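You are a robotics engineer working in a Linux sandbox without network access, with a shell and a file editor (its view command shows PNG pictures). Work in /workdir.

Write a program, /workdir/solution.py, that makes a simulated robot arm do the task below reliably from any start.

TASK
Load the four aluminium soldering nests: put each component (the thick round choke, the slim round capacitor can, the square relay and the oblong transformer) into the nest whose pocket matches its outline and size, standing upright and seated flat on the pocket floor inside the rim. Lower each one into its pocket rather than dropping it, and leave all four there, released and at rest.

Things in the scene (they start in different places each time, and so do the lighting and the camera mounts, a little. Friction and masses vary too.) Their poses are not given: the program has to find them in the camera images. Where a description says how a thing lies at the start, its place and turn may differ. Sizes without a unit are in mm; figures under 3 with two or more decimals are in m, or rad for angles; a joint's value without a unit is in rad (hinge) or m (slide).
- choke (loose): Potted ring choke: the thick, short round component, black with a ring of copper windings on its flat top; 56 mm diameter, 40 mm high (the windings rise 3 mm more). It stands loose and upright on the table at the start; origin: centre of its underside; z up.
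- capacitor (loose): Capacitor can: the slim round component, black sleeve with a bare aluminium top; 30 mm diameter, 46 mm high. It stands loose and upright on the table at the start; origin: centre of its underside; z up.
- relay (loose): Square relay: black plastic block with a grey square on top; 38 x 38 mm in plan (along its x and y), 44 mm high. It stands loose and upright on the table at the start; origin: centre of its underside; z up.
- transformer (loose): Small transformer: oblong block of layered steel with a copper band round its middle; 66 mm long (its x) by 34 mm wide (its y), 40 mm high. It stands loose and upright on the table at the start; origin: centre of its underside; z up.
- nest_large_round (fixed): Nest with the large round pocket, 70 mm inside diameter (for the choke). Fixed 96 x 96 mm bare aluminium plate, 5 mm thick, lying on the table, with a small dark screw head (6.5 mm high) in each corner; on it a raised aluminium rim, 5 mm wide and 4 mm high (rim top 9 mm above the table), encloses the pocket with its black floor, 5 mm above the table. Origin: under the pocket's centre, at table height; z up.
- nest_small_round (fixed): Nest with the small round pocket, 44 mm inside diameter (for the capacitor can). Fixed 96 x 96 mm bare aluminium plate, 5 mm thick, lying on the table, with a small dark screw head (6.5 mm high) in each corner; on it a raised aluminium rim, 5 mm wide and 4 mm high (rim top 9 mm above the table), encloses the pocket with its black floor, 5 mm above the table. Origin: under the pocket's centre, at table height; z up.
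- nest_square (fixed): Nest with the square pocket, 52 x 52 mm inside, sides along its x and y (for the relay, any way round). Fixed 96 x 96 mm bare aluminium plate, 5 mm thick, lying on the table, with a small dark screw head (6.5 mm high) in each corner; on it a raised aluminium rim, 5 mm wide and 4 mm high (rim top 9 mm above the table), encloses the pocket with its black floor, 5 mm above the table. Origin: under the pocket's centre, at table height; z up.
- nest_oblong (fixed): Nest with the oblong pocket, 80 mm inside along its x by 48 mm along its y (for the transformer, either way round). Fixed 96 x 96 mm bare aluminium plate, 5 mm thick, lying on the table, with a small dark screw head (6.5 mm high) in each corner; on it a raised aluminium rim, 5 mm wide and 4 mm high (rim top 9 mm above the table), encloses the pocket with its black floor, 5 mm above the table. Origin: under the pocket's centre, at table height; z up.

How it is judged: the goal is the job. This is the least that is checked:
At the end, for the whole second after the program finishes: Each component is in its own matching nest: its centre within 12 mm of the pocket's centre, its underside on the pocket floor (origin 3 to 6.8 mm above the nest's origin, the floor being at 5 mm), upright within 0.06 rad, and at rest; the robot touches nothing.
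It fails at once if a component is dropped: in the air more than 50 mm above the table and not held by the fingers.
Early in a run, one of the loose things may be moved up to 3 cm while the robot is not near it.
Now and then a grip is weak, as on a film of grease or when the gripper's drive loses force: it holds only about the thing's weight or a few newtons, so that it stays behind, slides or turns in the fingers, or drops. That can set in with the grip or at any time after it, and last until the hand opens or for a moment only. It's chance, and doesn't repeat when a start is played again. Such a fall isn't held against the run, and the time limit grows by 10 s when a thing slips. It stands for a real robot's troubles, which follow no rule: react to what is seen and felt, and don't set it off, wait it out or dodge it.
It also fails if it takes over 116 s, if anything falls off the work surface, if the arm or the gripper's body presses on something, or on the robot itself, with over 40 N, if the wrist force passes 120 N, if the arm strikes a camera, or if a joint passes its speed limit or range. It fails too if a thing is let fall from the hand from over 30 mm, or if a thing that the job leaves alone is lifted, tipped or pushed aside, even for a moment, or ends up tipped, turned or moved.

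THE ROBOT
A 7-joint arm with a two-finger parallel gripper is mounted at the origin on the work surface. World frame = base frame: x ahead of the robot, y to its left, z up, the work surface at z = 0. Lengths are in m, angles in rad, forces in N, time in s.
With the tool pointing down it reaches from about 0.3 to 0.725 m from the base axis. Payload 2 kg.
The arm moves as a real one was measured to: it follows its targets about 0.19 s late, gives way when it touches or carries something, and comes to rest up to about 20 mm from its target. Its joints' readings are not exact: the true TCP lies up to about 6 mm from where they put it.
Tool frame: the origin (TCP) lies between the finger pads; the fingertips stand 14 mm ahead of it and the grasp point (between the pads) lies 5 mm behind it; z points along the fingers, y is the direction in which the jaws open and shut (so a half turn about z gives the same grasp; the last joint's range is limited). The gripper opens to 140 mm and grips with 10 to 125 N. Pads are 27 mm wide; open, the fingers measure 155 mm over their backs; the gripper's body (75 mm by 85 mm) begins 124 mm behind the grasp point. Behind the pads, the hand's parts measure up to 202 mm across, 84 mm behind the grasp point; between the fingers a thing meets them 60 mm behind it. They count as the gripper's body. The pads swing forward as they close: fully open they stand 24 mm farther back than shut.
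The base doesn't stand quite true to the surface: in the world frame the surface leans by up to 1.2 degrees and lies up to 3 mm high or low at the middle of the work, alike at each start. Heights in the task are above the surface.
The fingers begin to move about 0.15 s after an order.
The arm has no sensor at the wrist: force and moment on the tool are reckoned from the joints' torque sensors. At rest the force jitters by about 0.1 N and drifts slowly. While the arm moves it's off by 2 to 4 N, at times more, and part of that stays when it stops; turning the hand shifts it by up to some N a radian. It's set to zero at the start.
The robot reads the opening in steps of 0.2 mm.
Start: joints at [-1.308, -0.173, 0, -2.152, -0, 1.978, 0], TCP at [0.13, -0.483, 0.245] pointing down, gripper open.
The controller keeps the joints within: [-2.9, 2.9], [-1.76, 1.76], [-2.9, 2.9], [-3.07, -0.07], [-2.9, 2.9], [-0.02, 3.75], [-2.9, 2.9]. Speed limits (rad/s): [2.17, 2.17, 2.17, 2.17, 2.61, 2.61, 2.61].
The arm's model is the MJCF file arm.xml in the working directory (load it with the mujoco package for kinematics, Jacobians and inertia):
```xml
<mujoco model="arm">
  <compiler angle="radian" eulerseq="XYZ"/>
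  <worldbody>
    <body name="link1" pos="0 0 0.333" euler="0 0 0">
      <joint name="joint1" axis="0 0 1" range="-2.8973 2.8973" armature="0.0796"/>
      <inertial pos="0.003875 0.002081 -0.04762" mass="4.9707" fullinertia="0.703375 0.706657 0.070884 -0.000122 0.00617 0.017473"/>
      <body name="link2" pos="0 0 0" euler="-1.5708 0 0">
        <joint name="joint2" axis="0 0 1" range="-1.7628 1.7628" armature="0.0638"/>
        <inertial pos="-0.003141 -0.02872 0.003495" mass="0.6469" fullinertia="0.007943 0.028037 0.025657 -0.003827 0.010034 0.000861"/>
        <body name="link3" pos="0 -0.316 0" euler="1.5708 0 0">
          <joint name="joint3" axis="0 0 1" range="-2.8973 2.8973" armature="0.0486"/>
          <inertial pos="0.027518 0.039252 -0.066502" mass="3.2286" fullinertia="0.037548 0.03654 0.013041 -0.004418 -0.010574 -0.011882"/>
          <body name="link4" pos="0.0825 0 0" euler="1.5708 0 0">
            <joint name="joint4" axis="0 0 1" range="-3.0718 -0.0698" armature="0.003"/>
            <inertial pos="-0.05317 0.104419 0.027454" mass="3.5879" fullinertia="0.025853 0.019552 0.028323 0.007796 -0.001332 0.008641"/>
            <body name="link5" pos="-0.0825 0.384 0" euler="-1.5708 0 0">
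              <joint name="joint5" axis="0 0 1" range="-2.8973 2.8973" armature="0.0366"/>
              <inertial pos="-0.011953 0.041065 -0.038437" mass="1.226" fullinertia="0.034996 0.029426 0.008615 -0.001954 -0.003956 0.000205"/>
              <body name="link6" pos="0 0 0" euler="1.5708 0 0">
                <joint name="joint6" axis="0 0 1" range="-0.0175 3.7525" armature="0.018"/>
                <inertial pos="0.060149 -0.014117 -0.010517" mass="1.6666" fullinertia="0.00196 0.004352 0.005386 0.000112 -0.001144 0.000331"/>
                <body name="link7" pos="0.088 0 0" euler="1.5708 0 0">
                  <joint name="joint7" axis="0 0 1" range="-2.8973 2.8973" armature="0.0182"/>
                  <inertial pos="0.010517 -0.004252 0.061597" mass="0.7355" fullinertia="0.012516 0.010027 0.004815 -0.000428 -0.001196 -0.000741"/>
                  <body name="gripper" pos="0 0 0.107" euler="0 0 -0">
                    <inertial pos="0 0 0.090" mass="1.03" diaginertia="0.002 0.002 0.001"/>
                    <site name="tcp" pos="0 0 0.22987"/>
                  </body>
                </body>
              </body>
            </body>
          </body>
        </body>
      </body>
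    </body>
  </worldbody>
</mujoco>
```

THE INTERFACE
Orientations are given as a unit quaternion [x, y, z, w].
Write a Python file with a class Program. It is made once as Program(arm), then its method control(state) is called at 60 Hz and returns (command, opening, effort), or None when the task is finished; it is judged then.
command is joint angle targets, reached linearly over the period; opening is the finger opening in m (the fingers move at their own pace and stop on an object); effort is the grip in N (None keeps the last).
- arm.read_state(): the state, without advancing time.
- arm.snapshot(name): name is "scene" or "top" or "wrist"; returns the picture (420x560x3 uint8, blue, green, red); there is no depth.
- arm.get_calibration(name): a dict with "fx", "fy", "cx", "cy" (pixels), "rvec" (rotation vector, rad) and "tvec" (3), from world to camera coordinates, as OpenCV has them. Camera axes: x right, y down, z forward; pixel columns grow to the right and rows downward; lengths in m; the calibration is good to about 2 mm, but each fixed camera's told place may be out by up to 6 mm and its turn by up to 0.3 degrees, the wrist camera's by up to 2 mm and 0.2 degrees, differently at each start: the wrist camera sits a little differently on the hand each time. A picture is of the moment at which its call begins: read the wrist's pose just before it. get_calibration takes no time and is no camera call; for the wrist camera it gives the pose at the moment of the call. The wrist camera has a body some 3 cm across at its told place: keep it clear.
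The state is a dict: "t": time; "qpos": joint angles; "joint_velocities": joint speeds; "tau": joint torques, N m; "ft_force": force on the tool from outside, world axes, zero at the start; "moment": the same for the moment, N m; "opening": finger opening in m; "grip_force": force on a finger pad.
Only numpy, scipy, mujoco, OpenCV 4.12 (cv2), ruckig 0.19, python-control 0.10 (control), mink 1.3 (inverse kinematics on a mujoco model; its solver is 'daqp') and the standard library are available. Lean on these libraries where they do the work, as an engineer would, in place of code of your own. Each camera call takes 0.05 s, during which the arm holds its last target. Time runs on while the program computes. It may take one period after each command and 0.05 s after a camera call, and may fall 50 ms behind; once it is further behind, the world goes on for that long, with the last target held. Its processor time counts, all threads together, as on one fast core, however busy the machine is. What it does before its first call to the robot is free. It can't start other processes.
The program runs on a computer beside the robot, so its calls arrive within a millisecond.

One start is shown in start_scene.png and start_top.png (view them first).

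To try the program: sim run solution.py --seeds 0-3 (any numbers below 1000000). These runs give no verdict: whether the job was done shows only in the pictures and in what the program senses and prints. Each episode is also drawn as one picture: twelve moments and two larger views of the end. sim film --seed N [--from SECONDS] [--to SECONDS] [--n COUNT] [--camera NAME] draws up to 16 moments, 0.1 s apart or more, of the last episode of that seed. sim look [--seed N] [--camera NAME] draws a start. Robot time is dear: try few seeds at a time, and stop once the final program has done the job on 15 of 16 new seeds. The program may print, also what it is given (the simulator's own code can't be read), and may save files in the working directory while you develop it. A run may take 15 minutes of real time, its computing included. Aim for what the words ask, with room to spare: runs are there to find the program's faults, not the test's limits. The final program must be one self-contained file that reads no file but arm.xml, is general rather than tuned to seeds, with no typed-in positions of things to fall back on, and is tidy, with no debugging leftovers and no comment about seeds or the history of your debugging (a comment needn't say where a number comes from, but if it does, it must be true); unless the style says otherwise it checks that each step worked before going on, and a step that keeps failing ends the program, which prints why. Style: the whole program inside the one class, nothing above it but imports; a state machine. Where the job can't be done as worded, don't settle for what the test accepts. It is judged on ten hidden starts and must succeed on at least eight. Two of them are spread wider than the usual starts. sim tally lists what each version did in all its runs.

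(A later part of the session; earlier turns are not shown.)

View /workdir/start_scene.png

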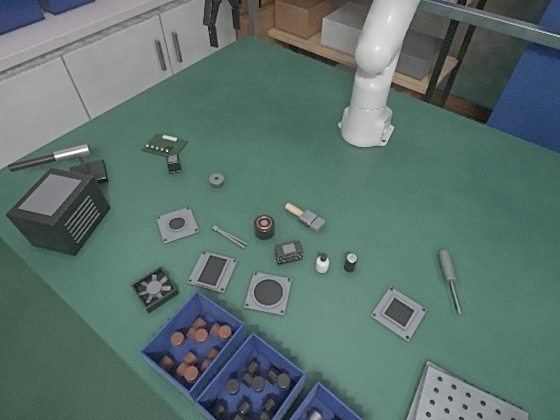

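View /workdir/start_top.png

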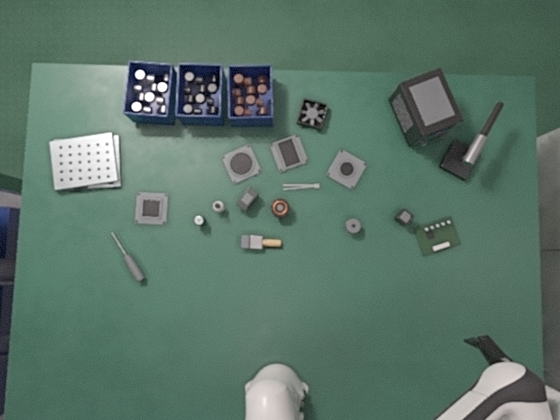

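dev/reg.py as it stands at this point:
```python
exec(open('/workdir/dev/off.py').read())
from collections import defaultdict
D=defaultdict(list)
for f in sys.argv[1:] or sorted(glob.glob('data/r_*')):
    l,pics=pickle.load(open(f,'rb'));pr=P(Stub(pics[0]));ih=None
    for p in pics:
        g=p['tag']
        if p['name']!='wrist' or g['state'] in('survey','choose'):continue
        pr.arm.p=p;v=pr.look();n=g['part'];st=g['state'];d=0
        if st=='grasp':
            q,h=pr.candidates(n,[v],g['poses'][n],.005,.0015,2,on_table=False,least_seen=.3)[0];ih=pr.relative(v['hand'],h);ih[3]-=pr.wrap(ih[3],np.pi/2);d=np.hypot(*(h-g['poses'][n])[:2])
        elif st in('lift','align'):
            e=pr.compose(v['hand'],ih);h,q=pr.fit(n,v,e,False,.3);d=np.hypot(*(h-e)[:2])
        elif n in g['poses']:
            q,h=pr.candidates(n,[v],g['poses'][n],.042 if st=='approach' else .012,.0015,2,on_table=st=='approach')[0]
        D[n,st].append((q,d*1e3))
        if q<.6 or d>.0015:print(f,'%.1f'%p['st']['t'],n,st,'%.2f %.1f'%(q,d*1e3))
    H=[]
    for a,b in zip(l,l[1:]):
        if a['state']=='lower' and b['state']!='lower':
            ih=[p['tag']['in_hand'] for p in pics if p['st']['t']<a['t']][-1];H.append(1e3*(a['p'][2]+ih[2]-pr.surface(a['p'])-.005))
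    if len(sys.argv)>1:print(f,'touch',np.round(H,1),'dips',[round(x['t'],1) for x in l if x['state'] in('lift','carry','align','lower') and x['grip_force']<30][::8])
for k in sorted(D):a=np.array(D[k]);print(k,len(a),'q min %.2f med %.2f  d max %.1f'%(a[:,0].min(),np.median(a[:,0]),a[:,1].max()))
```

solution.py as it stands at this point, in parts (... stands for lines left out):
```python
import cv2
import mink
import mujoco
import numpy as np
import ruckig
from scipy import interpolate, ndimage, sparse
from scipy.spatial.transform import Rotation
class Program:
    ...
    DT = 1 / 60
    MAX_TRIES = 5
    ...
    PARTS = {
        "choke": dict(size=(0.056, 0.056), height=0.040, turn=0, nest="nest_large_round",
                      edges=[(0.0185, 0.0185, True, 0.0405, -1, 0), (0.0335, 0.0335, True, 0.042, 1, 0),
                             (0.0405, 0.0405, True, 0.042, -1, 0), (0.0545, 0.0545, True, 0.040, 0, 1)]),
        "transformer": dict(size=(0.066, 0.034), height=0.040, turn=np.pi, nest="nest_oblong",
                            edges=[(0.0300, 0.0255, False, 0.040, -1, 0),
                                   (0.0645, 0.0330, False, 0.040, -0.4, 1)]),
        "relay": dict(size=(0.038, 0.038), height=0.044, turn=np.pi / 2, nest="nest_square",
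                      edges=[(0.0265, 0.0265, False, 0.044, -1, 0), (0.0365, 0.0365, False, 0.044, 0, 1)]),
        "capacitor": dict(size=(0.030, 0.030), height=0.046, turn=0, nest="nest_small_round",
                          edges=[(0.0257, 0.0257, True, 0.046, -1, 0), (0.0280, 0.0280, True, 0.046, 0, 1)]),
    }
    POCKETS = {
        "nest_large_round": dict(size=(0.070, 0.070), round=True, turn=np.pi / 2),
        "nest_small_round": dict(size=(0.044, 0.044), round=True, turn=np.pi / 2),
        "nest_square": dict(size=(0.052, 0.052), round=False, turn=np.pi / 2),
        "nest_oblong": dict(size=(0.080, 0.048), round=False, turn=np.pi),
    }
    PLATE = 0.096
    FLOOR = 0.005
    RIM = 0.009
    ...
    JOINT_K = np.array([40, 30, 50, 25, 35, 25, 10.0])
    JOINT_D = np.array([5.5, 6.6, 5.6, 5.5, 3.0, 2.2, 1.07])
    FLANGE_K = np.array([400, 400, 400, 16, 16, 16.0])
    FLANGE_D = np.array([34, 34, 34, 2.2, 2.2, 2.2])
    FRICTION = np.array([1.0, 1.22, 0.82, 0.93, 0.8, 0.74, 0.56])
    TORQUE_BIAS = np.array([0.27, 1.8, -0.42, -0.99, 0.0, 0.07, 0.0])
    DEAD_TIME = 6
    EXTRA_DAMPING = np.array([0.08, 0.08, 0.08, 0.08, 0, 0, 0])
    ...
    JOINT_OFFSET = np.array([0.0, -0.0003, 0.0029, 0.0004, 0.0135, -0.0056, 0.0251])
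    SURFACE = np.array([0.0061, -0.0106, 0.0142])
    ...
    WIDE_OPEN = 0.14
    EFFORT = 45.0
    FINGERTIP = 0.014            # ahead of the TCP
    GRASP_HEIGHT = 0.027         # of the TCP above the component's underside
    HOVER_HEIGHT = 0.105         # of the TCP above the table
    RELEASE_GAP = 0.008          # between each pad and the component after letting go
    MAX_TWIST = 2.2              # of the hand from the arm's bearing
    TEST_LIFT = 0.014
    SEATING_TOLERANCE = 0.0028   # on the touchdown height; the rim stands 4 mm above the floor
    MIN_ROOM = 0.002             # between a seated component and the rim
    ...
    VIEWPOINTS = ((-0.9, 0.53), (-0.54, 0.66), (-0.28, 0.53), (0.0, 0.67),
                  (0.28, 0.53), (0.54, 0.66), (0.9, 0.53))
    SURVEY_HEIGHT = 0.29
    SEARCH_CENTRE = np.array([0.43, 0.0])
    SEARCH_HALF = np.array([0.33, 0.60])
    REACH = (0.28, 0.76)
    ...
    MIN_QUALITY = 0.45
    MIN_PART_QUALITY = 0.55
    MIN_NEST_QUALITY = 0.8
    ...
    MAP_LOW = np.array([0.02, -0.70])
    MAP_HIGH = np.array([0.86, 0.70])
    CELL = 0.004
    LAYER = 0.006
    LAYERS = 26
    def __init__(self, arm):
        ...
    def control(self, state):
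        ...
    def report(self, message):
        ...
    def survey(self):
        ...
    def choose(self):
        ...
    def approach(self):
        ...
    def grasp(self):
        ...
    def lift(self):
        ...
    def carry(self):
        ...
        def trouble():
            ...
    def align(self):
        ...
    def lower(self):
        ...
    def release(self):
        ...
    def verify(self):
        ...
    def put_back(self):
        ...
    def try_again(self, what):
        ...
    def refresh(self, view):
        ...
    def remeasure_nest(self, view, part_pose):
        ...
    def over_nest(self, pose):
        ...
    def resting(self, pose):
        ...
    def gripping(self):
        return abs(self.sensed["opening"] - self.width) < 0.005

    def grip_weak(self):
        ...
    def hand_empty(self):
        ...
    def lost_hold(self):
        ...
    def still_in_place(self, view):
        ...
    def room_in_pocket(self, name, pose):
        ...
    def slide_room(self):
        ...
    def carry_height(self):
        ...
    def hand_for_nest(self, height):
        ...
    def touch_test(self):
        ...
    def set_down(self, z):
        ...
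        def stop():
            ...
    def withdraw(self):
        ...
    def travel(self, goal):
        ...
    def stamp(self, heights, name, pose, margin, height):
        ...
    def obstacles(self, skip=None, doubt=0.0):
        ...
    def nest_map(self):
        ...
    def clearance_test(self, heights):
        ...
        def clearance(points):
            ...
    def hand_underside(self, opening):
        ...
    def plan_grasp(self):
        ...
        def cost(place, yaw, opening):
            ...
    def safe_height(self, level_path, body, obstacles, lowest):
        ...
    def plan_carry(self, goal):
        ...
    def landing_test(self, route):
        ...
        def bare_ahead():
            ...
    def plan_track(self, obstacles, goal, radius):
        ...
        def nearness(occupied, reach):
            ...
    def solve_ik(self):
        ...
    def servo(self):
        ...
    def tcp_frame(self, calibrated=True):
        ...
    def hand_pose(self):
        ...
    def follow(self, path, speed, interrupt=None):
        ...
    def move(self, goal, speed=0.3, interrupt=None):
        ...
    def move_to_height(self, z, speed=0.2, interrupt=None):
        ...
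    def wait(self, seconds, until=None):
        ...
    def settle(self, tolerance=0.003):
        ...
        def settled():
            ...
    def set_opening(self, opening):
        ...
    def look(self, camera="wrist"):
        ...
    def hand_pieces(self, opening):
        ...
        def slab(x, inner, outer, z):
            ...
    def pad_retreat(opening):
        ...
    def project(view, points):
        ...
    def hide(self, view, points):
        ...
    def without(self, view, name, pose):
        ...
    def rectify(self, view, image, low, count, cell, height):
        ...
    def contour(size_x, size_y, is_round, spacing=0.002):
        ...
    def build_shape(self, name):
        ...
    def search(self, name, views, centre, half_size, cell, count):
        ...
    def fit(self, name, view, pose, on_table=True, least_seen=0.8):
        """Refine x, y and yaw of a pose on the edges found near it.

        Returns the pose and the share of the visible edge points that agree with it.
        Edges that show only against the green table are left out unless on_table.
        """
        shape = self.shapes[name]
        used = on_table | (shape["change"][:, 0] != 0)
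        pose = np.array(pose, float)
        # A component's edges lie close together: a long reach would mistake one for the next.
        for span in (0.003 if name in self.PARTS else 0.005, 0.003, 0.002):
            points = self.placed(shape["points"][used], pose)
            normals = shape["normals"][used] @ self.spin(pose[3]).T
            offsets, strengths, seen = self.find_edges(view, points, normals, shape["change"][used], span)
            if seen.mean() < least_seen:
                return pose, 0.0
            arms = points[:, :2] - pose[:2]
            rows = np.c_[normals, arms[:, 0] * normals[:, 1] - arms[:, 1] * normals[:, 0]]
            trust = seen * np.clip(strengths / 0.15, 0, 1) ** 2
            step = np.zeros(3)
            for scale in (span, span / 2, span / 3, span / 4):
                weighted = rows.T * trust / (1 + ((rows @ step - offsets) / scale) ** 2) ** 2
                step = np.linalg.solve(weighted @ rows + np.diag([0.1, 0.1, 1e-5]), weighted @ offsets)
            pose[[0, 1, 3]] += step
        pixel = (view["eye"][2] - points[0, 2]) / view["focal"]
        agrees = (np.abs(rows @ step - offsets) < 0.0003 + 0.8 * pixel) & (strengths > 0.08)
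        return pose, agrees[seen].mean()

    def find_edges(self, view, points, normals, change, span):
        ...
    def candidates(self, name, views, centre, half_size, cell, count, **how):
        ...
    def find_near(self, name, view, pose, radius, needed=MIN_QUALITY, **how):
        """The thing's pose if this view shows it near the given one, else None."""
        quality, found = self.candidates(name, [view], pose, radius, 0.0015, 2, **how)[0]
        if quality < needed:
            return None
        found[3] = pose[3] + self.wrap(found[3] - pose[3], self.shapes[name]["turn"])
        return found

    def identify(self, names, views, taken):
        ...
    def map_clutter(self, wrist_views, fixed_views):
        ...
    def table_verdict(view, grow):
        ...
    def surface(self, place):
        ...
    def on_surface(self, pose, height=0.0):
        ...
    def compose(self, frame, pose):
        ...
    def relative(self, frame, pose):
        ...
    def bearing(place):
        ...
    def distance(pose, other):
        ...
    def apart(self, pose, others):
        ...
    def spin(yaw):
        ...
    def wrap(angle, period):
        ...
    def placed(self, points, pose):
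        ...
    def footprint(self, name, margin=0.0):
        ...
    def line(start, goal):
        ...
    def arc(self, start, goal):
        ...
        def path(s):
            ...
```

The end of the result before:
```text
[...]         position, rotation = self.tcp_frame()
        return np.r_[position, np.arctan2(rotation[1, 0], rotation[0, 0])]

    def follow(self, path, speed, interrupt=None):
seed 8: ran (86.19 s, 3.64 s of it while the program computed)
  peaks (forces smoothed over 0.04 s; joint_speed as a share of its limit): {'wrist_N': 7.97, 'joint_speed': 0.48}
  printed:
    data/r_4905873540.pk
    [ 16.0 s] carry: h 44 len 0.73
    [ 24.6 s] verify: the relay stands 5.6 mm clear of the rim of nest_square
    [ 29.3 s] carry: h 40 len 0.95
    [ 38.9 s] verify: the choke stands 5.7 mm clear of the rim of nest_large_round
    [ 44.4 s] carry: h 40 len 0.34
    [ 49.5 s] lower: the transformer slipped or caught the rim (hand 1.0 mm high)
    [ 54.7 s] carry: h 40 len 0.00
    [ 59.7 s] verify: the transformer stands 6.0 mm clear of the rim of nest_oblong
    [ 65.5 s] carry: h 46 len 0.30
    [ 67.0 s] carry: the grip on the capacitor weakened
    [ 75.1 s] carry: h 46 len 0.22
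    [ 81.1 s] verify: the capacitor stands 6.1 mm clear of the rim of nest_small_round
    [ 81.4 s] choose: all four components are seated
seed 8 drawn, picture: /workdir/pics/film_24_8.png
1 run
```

```bash
cd /workdir; sim run solution.py --seeds 100-107
```

```text
seed 100: ran (71.66 s, 3.67 s of it while the program computed)
  peaks (forces smoothed over 0.04 s; joint_speed as a share of its limit): {'wrist_N': 8.54, 'joint_speed': 0.49}
  printed:
    [ 16.0 s] lift: the choke slipped on lifting
    [ 29.1 s] verify: the choke stands 6.8 mm clear of the rim of nest_large_round
    [ 39.8 s] verify: the capacitor stands 5.9 mm clear of the rim of nest_small_round
    [ 51.1 s] verify: the relay stands 6.9 mm clear of the rim of nest_square
    [ 57.4 s] lift: the transformer slipped on lifting
    [ 69.8 s] verify: the transformer stands 4.3 mm clear of the rim of nest_oblong
    [ 70.4 s] choose: all four components are seated
seed 101: ran (62.56 s, 3.12 s of it while the program computed)
  peaks (forces smoothed over 0.04 s; joint_speed as a share of its limit): {'wrist_N': 8.42, 'joint_speed': 0.48}
  printed:
    [ 22.0 s] verify: the choke stands 6.3 mm clear of the rim of nest_large_round
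    [ 35.6 s] verify: the relay stands 6.4 mm clear of the rim of nest_square
    [ 48.2 s] verify: the transformer stands 5.9 mm clear of the rim of nest_oblong
    [ 61.1 s] verify: the capacitor stands 6.3 mm clear of the rim of nest_small_round
    [ 61.3 s] choose: all four components are seated
seed 102: ran (63.02 s, 3.65 s of it while the program computed)
  peaks (forces smoothed over 0.04 s; joint_speed as a share of its limit): {'wrist_N': 9.27, 'joint_speed': 0.55}
  printed:
    [ 25.7 s] verify: the transformer stands 5.0 mm clear of the rim of nest_oblong
    [ 36.3 s] verify: the relay stands 5.4 mm clear of the rim of nest_square
    [ 48.0 s] verify: the choke stands 4.5 mm clear of the rim of nest_large_round
    [ 61.5 s] verify: the capacitor stands 5.9 mm clear of the rim of nest_small_round
    [ 61.7 s] choose: all four components are seated
seed 103: ran (68.58 s, 3.28 s of it while the program computed)
  peaks (forces smoothed over 0.04 s; joint_speed as a share of its limit): {'wrist_N': 8.98, 'joint_speed': 0.48}
  printed:
    [ 22.2 s] verify: the transformer isn't standing in its nest
    [ 32.6 s] verify: the transformer stands 5.9 mm clear of the rim of nest_oblong
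    [ 44.5 s] verify: the capacitor stands 6.4 mm clear of the rim of nest_small_round
    [ 55.4 s] verify: the choke stands 6.0 mm clear of the rim of nest_large_round
    [ 67.0 s] verify: the relay stands 6.0 mm clear of the rim of nest_square
    [ 67.3 s] choose: all four components are seated
seed 104: ran (75.4 s, 3.65 s of it while the program computed)
  peaks (forces smoothed over 0.04 s; joint_speed as a share of its limit): {'wrist_N': 8.98, 'joint_speed': 0.48}
  printed:
    [ 22.0 s] verify: the capacitor stands 6.6 mm clear of the rim of nest_small_round
    [ 34.6 s] verify: the choke stands 6.2 mm clear of the rim of nest_large_round
    [ 46.7 s] verify: the transformer stands 5.3 mm clear of the rim of nest_oblong
    [ 48.7 s] approach: the relay isn't where it was
    [ 73.7 s] verify: the relay stands 5.9 mm clear of the rim of nest_square
    [ 74.1 s] choose: all four components are seated
seed 105: ran (63.93 s, 3.02 s of it while the program computed)
  peaks (forces smoothed over 0.04 s; joint_speed as a share of its limit): {'wrist_N': 7.53, 'joint_speed': 0.6}
  printed:
    [ 26.6 s] verify: the choke stands 5.6 mm clear of the rim of nest_large_round
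    [ 39.6 s] verify: the capacitor stands 5.9 mm clear of the rim of nest_small_round
    [ 50.8 s] verify: the transformer stands 6.4 mm clear of the rim of nest_oblong
    [ 62.3 s] verify: the relay stands 6.4 mm clear of the rim of nest_square
    [ 62.6 s] choose: all four components are seated
seed 106: ran (67.07 s, 3.82 s of it while the program computed)
  peaks (forces smoothed over 0.04 s; joint_speed as a share of its limit): {'wrist_N': 8.68, 'joint_speed': 0.48}
  printed:
    [ 16.5 s] lift: the grip on the capacitor is weak (10 N)
    [ 28.9 s] verify: the capacitor stands 6.1 mm clear of the rim of nest_small_round
    [ 39.3 s] verify: the choke stands 6.0 mm clear of the rim of nest_large_round
    [ 51.2 s] verify: the transformer stands 5.0 mm clear of the rim of nest_oblong
    [ 53.7 s] approach: the relay has moved
    [ 65.5 s] verify: the relay stands 6.8 mm clear of the rim of nest_square
    [ 65.8 s] choose: all four components are seated
seed 107: ran (67.36 s, 3.14 s of it while the program computed)
  peaks (forces smoothed over 0.04 s; joint_speed as a share of its limit): {'wrist_N': 8.63, 'joint_speed': 0.48}
  printed:
    [ 21.6 s] verify: the choke stands 5.7 mm clear of the rim of nest_large_round
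    [ 26.6 s] lift: the grip on the relay is weak (5 N)
    [ 39.2 s] verify: the relay stands 5.9 mm clear of the rim of nest_square
    [ 52.6 s] verify: the capacitor stands 5.7 mm clear of the rim of nest_small_round
    [ 65.6 s] verify: the transformer stands 5.8 mm clear of the rim of nest_oblong
    [ 66.1 s] choose: all four components are seated
seed 100 drawn, picture: /workdir/pics/film_32_100.png
seed 101 drawn, picture: /workdir/pics/film_32_101.png
seed 102 drawn, picture: /workdir/pics/film_32_102.png
seed 103 drawn, picture: /workdir/pics/film_32_103.png
seed 104 drawn, picture: /workdir/pics/film_32_104.png
seed 105 drawn, picture: /workdir/pics/film_32_105.png
seed 106 drawn, picture: /workdir/pics/film_32_106.png
seed 107 drawn, picture: /workdir/pics/film_32_107.png
8 run
```

```bash
cd /workdir; sim film --seed 103 --from 22.1 --to 23.1 --n 2 --camera wrist; sim film --seed 104 --from 48.4 --to 63 --n 2 --camera wrist; python -c "
import cv2,numpy as np
I=[cv2.imread(f'pics/film_32_{s}.png')[675:] for s in range(100,108)]
cv2.imwrite('m.png',cv2.resize(np.vstack([np.hstack(I[i:i+2]) for i in range(0,8,2)]),None,fx=.82,fy=.82,interpolation=cv2.INTER_AREA))"
```

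View /workdir/m.png

```text
picture: /workdir/pics/part_1_103.png
picture: /workdir/pics/part_2_104.png
```

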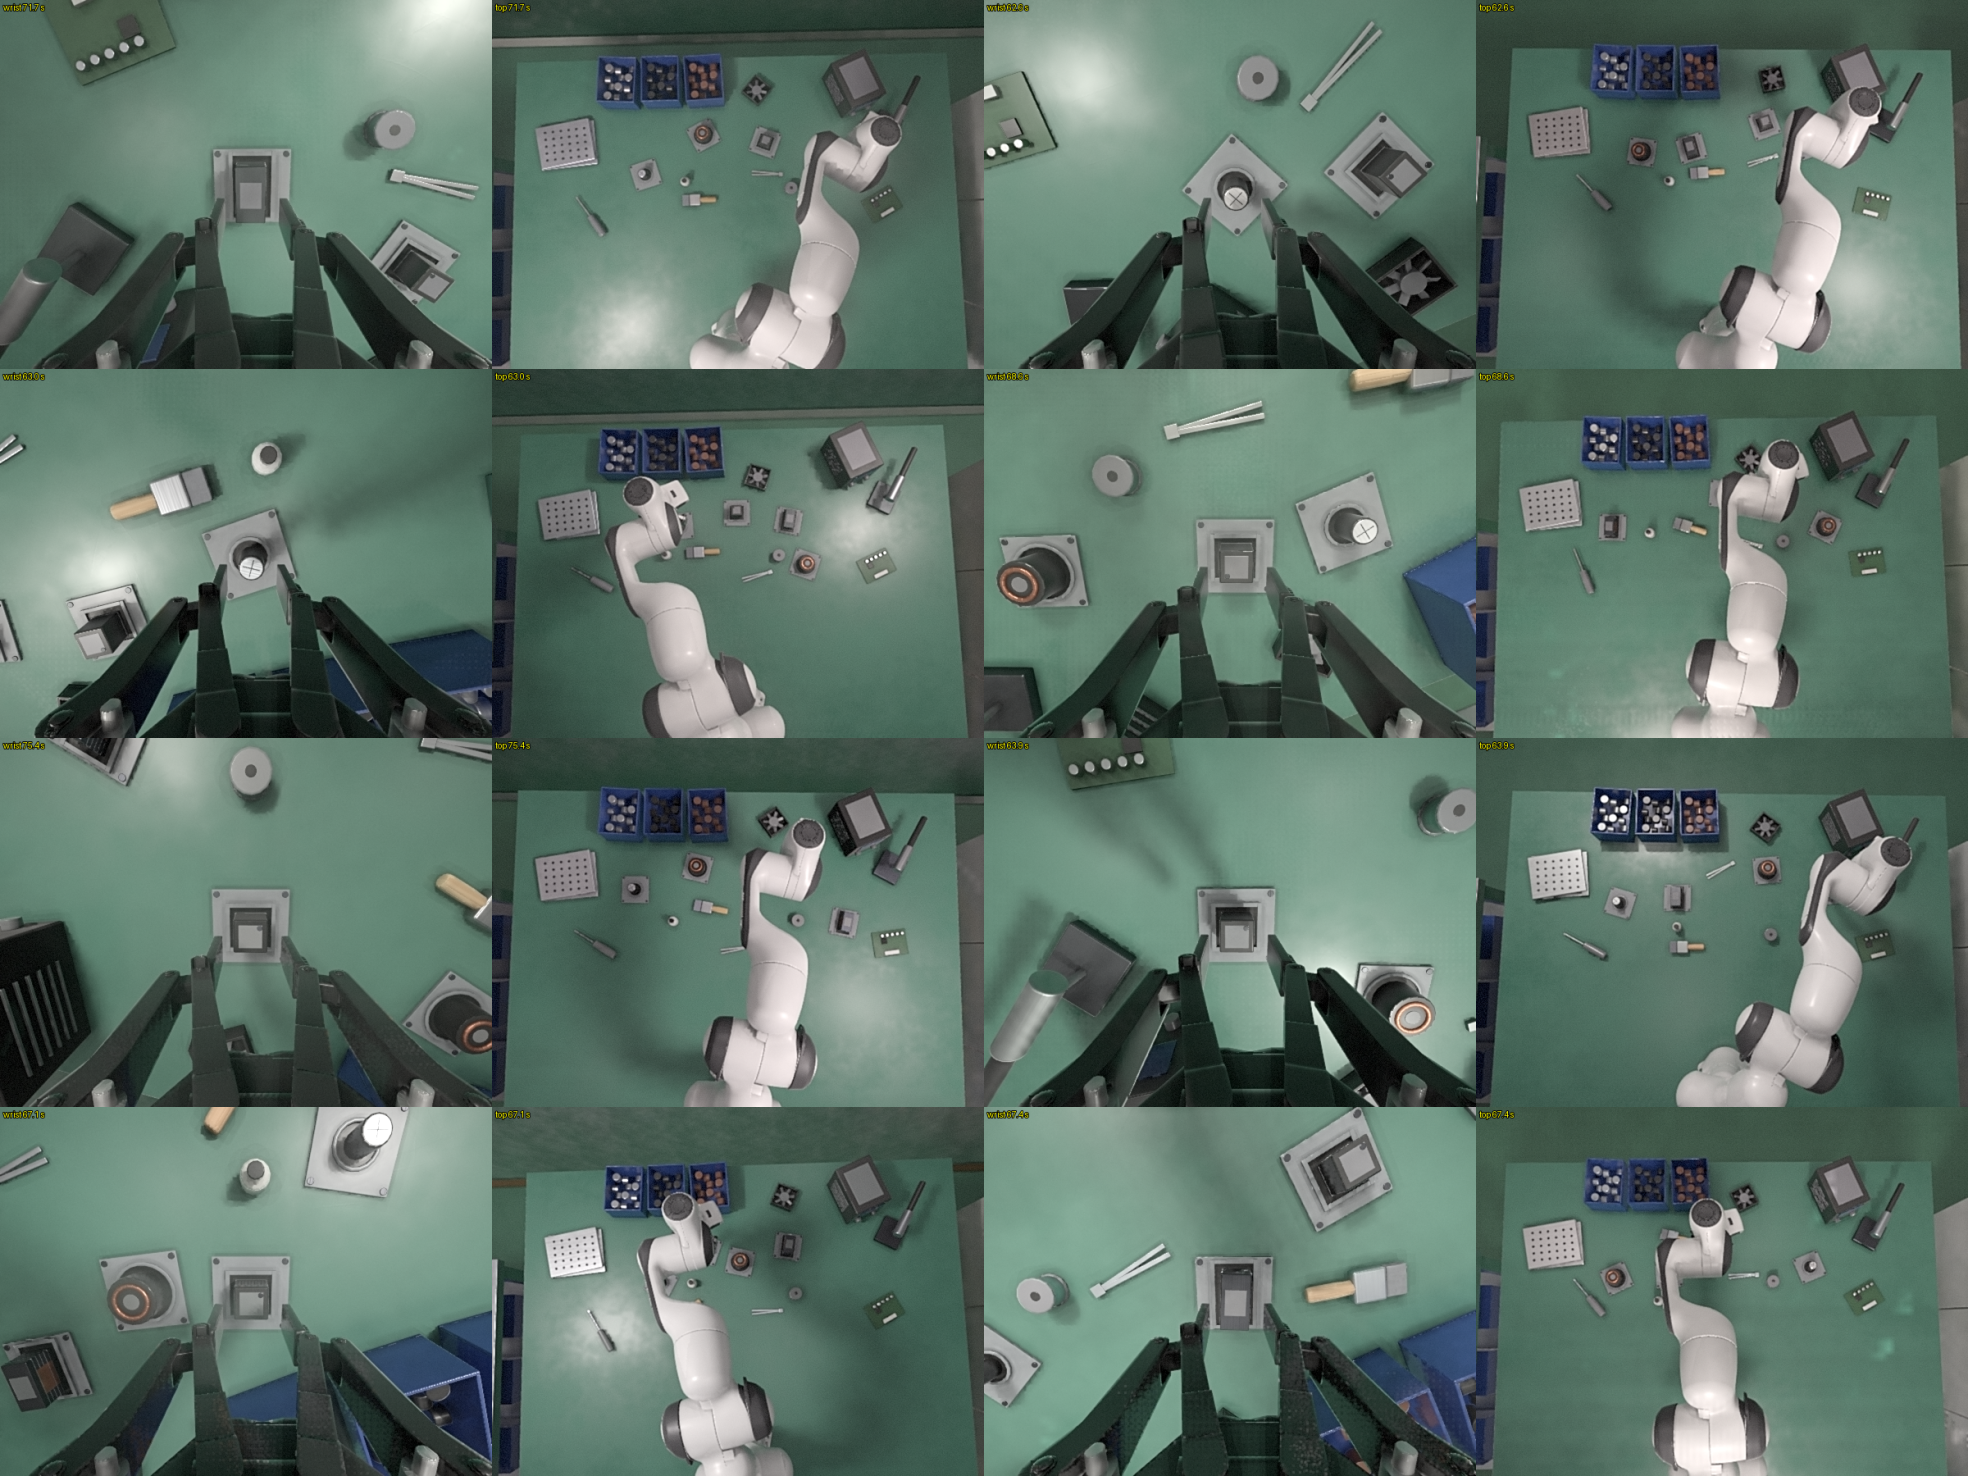

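View /workdir/pics/part_1_103.png

View /workdir/pics/part_2_104.png

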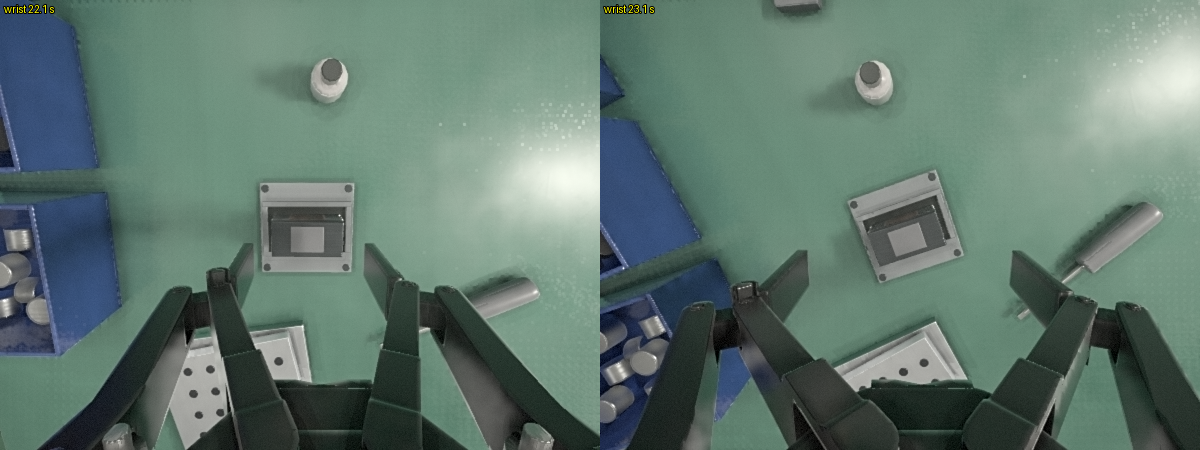

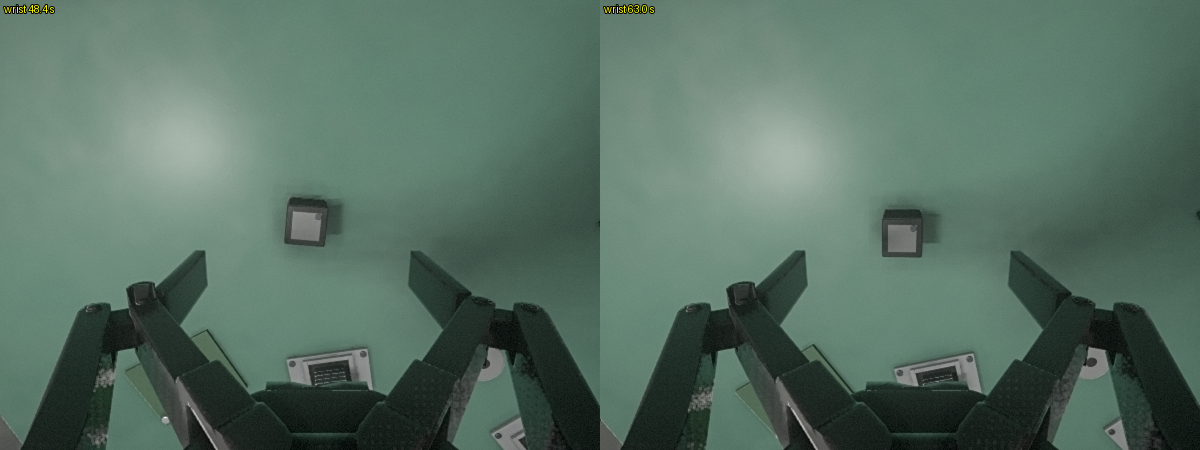

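```bash
cd /workdir; python - <<'E'
exec(open('dev/ed.py').read())
rep('''        return pose, agrees[seen].mean()
''','''        share = agrees[seen].mean()
        # The outline's contrast depends on what lies behind it; a crisp marking counts by itself.
        marking = seen & (shape["change"][used, 1] == 0)
        if name in self.PARTS and marking.sum() > 25:
            share = max(share, 0.75 * agrees[marking].mean())
        return pose, share
''')
rep('''        quality, found = self.candidates(name, [view], pose, radius, 0.0015, 2, **how)[0]
''','''        guesses = [pose, *self.search(name, [view], pose, radius, 0.0015, 3)]
        found, quality = max((self.fit(name, view, guess, **how) for guess in guesses),
                             key=lambda fit: fit[1])
''')
save()
E
python dev/reg.py | tail -20
cat > dev/t6.py <<'E'
exec(open('/workdir/dev/off.py').read())
from multiprocessing import Pool
def go(f):
    l,pics=pickle.load(open(f,'rb'));W=[p for p in pics if p['name']=='wrist' and p['tag']['state']=='survey' and p['st']['t']<12]
    if len(W)!=7:return
    pr,V=load(W);c=pr.on_surface(np.r_[pr.SEARCH_CENTRE,0,0]);F=pr.identify(pr.PARTS,V,[]);o=f
    for n in pr.PARTS:
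        C=pr.candidates(n,V,c,pr.SEARCH_HALF,.003,6)
        o+='  %s %.2f/%.2f/%.2f'%(n[:5],C[0][0],max([q for q,p in C if pr.distance(p,F[n])>.035]+[0]),max([q for q,p in C if pr.apart(p,F.values())]+[0]))
    print(o)
Pool(4).map(go,sorted(glob.glob('data/r_*')))
E
OMP_NUM_THREADS=1 python dev/t6.py
```

```text
('capacitor', 'align') 14 q min 0.09 med 1.00  d max 1.1
('capacitor', 'approach') 20 q min 0.28 med 1.00  d max 0.0
('capacitor', 'grasp') 17 q min 0.90 med 1.00  d max 2.1
('capacitor', 'lift') 17 q min 0.50 med 1.00  d max 3.2
('capacitor', 'verify') 13 q min 0.97 med 1.00  d max 0.0
('choke', 'align') 14 q min 0.71 med 0.91  d max 1.0
('choke', 'approach') 19 q min 0.21 med 0.75  d max 0.0
('choke', 'grasp') 16 q min 0.78 med 0.86  d max 2.6
('choke', 'lift') 16 q min 0.77 med 0.85  d max 1.2
('choke', 'verify') 14 q min 0.88 med 1.00  d max 0.0
('relay', 'align') 14 q min 0.92 med 0.97  d max 2.4
('relay', 'approach') 17 q min 0.71 med 0.82  d max 0.0
('relay', 'grasp') 17 q min 0.63 med 0.94  d max 2.5
('relay', 'lift') 16 q min 0.64 med 0.93  d max 0.3
('relay', 'verify') 13 q min 0.92 med 0.98  d max 0.0
('transformer', 'align') 14 q min 0.63 med 0.75  d max 1.9
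('transformer', 'approach') 16 q min 0.54 med 0.81  d max 0.0
('transformer', 'grasp') 15 q min 0.64 med 0.79  d max 2.6
('transformer', 'lift') 15 q min 0.64 med 0.77  d max 0.6
('transformer', 'verify') 13 q min 0.69 med 0.75  d max 0.0
data/r_4029478286.pk  choke 0.63/0.24/0.00  trans 0.79/0.49/0.31  relay 0.82/0.48/0.35  capac 0.99/0.39/0.39
data/r_4293693496.pk  choke 0.73/0.24/0.00  trans 0.78/0.55/0.36  relay 0.84/0.50/0.29  capac 1.00/0.45/0.45
data/r_4545658669.pk  choke 0.77/0.30/0.23  trans 0.86/0.48/0.33  relay 0.89/0.50/0.24  capac 0.99/0.40/0.40
data/r_4062286527.pk  choke 0.77/0.23/0.00  trans 0.86/0.51/0.31  relay 0.87/0.52/0.25  capac 1.00/0.43/0.43
data/r_4208209063.pk  choke 0.75/0.24/0.00  trans 0.77/0.55/0.43  relay 0.83/0.43/0.24  capac 1.00/0.41/0.41
data/r_4545765598.pk  choke 0.64/0.27/0.52  trans 0.87/0.43/0.43  relay 0.84/0.50/0.29  capac 0.99/0.49/0.36
data/r_4741172697.pk  choke 0.75/0.24/0.17  trans 0.78/0.48/0.42  relay 0.82/0.39/0.27  capac 1.00/0.39/0.39
data/r_4208218894.pk  choke 0.75/0.26/0.20  trans 0.82/0.55/0.38  relay 0.87/0.48/0.30  capac 0.90/0.41/0.31
data/r_4208348166.pk  choke 0.75/0.22/0.00  trans 0.86/0.56/0.00  relay 0.85/0.47/0.24  capac 0.97/0.40/0.40
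data/r_4741195199.pk  choke 0.75/0.26/0.16  trans 0.80/0.54/0.38  relay 0.89/0.44/0.31  capac 0.99/0.41/0.33
data/r_4905873540.pk  choke 0.75/0.24/0.15  trans 0.76/0.53/0.39  relay 0.84/0.49/0.29  capac 0.99/0.41/0.35
```

```bash
cd /workdir; python dev/reg.py | grep 'transformer approach'; python - <<'E'
exec(open('dev/ed.py').read())
rep('''        return abs(self.sensed["opening"] - self.width) < 0.005
''','''        """Whether the opening fits the component; squeezed pads read a little narrow."""
        return -0.005 < self.sensed["opening"] - self.width < 0.002
''')
save()
E
sim run solution.py --seeds 200-207
```

```text
data/r_4545658669.pk 30.3 transformer approach 0.54 0.0
seed 200: ran (66.47 s, 2.7 s of it while the program computed)
  peaks (forces smoothed over 0.04 s; joint_speed as a share of its limit): {'wrist_N': 8.96, 'joint_speed': 0.53}
  printed:
    [ 23.9 s] verify: the relay stands 5.6 mm clear of the rim of nest_square
    [ 35.2 s] verify: the choke stands 6.3 mm clear of the rim of nest_large_round
    [ 40.7 s] lift: the grip on the capacitor is weak (18 N)
    [ 53.0 s] verify: the capacitor stands 5.6 mm clear of the rim of nest_small_round
    [ 64.6 s] verify: the transformer stands 5.0 mm clear of the rim of nest_oblong
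    [ 65.2 s] choose: all four components are seated
seed 201: ran (60.26 s, 3.11 s of it while the program computed)
  peaks (forces smoothed over 0.04 s; joint_speed as a share of its limit): {'wrist_N': 7.13, 'joint_speed': 0.57}
  printed:
    [ 22.7 s] verify: the relay stands 5.8 mm clear of the rim of nest_square
    [ 35.3 s] verify: the transformer stands 5.5 mm clear of the rim of nest_oblong
    [ 48.7 s] verify: the capacitor stands 5.9 mm clear of the rim of nest_small_round
    [ 58.7 s] verify: the choke stands 5.5 mm clear of the rim of nest_large_round
    [ 59.0 s] choose: all four components are seated
seed 202: ran (69.69 s, 2.81 s of it while the program computed)
  peaks (forces smoothed over 0.04 s; joint_speed as a share of its limit): {'wrist_N': 7.26, 'joint_speed': 0.5}
  printed:
    [ 24.0 s] verify: the relay stands 6.1 mm clear of the rim of nest_square
    [ 36.1 s] verify: the choke stands 5.5 mm clear of the rim of nest_large_round
    [ 40.8 s] lift: the grip on the capacitor is weak (10 N)
    [ 55.4 s] verify: the capacitor stands 5.6 mm clear of the rim of nest_small_round
    [ 67.8 s] verify: the transformer stands 5.9 mm clear of the rim of nest_oblong
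    [ 68.4 s] choose: all four components are seated
seed 203: ran (68.28 s, 3.33 s of it while the program computed)
  peaks (forces smoothed over 0.04 s; joint_speed as a share of its limit): {'wrist_N': 8.96, 'joint_speed': 0.48}
  printed:
    [ 23.6 s] verify: the capacitor stands 5.7 mm clear of the rim of nest_small_round
    [ 33.6 s] lower: the relay slipped or caught the rim (hand 4.0 mm high)
    [ 43.4 s] verify: the relay stands 6.8 mm clear of the rim of nest_square
    [ 55.4 s] verify: the transformer stands 5.7 mm clear of the rim of nest_oblong
    [ 66.8 s] verify: the choke stands 5.6 mm clear of the rim of nest_large_round
    [ 67.0 s] choose: all four components are seated
seed 204: ran (59.26 s, 3.31 s of it while the program computed)
  peaks (forces smoothed over 0.04 s; joint_speed as a share of its limit): {'wrist_N': 7.42, 'joint_speed': 0.52}
  printed:
    [ 21.7 s] verify: the capacitor stands 5.4 mm clear of the rim of nest_small_round
    [ 34.2 s] verify: the transformer stands 5.5 mm clear of the rim of nest_oblong
    [ 46.9 s] verify: the choke stands 6.2 mm clear of the rim of nest_large_round
    [ 57.7 s] verify: the relay stands 5.8 mm clear of the rim of nest_square
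    [ 58.0 s] choose: all four components are seated
seed 205: ran (73.33 s, 3.3 s of it while the program computed)
  peaks (forces smoothed over 0.04 s; joint_speed as a share of its limit): {'wrist_N': 10.34, 'joint_speed': 0.61}
  printed:
    [ 21.7 s] verify: the capacitor stands 6.1 mm clear of the rim of nest_small_round
    [ 26.6 s] lift: the grip on the transformer is weak (24 N)
    [ 39.5 s] verify: the transformer stands 5.1 mm clear of the rim of nest_oblong
    [ 47.2 s] carry: the grip on the relay weakened
    [ 60.2 s] verify: the relay stands 6.5 mm clear of the rim of nest_square
    [ 71.9 s] verify: the choke stands 6.2 mm clear of the rim of nest_large_round
    [ 72.0 s] choose: all four components are seated
seed 206: ran (81.98 s, 3.46 s of it while the program computed)
  peaks (forces smoothed over 0.04 s; joint_speed as a share of its limit): {'wrist_N': 7.81, 'joint_speed': 0.48}
  printed:
    [ 25.8 s] verify: the transformer stands 5.5 mm clear of the rim of nest_oblong
    [ 30.7 s] lift: the choke slipped on lifting
    [ 43.1 s] lower: the choke slipped or caught the rim (hand 4.5 mm high)
    [ 53.8 s] verify: the choke stands 6.6 mm clear of the rim of nest_large_round
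    [ 66.4 s] verify: the capacitor stands 5.7 mm clear of the rim of nest_small_round
    [ 80.5 s] verify: the relay stands 6.1 mm clear of the rim of nest_square
    [ 80.7 s] choose: all four components are seated
seed 207: ran (57.45 s, 3.13 s of it while the program computed)
  peaks (forces smoothed over 0.04 s; joint_speed as a share of its limit): {'wrist_N': 8.27, 'joint_speed': 0.48}
  printed:
    [ 23.1 s] verify: the transformer stands 6.2 mm clear of the rim of nest_oblong
    [ 34.0 s] verify: the choke stands 5.9 mm clear of the rim of nest_large_round
    [ 45.2 s] verify: the relay stands 6.7 mm clear of the rim of nest_square
    [ 56.0 s] verify: the capacitor stands 5.7 mm clear of the rim of nest_small_round
    [ 56.1 s] choose: all four components are seated
seed 200 drawn, picture: /workdir/pics/film_40_200.png
seed 201 drawn, picture: /workdir/pics/film_40_201.png
seed 202 drawn, picture: /workdir/pics/film_40_202.png
seed 203 drawn, picture: /workdir/pics/film_40_203.png
seed 204 drawn, picture: /workdir/pics/film_40_204.png
seed 205 drawn, picture: /workdir/pics/film_40_205.png
seed 206 drawn, picture: /workdir/pics/film_40_206.png
seed 207 drawn, picture: /workdir/pics/film_40_207.png
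8 run
```

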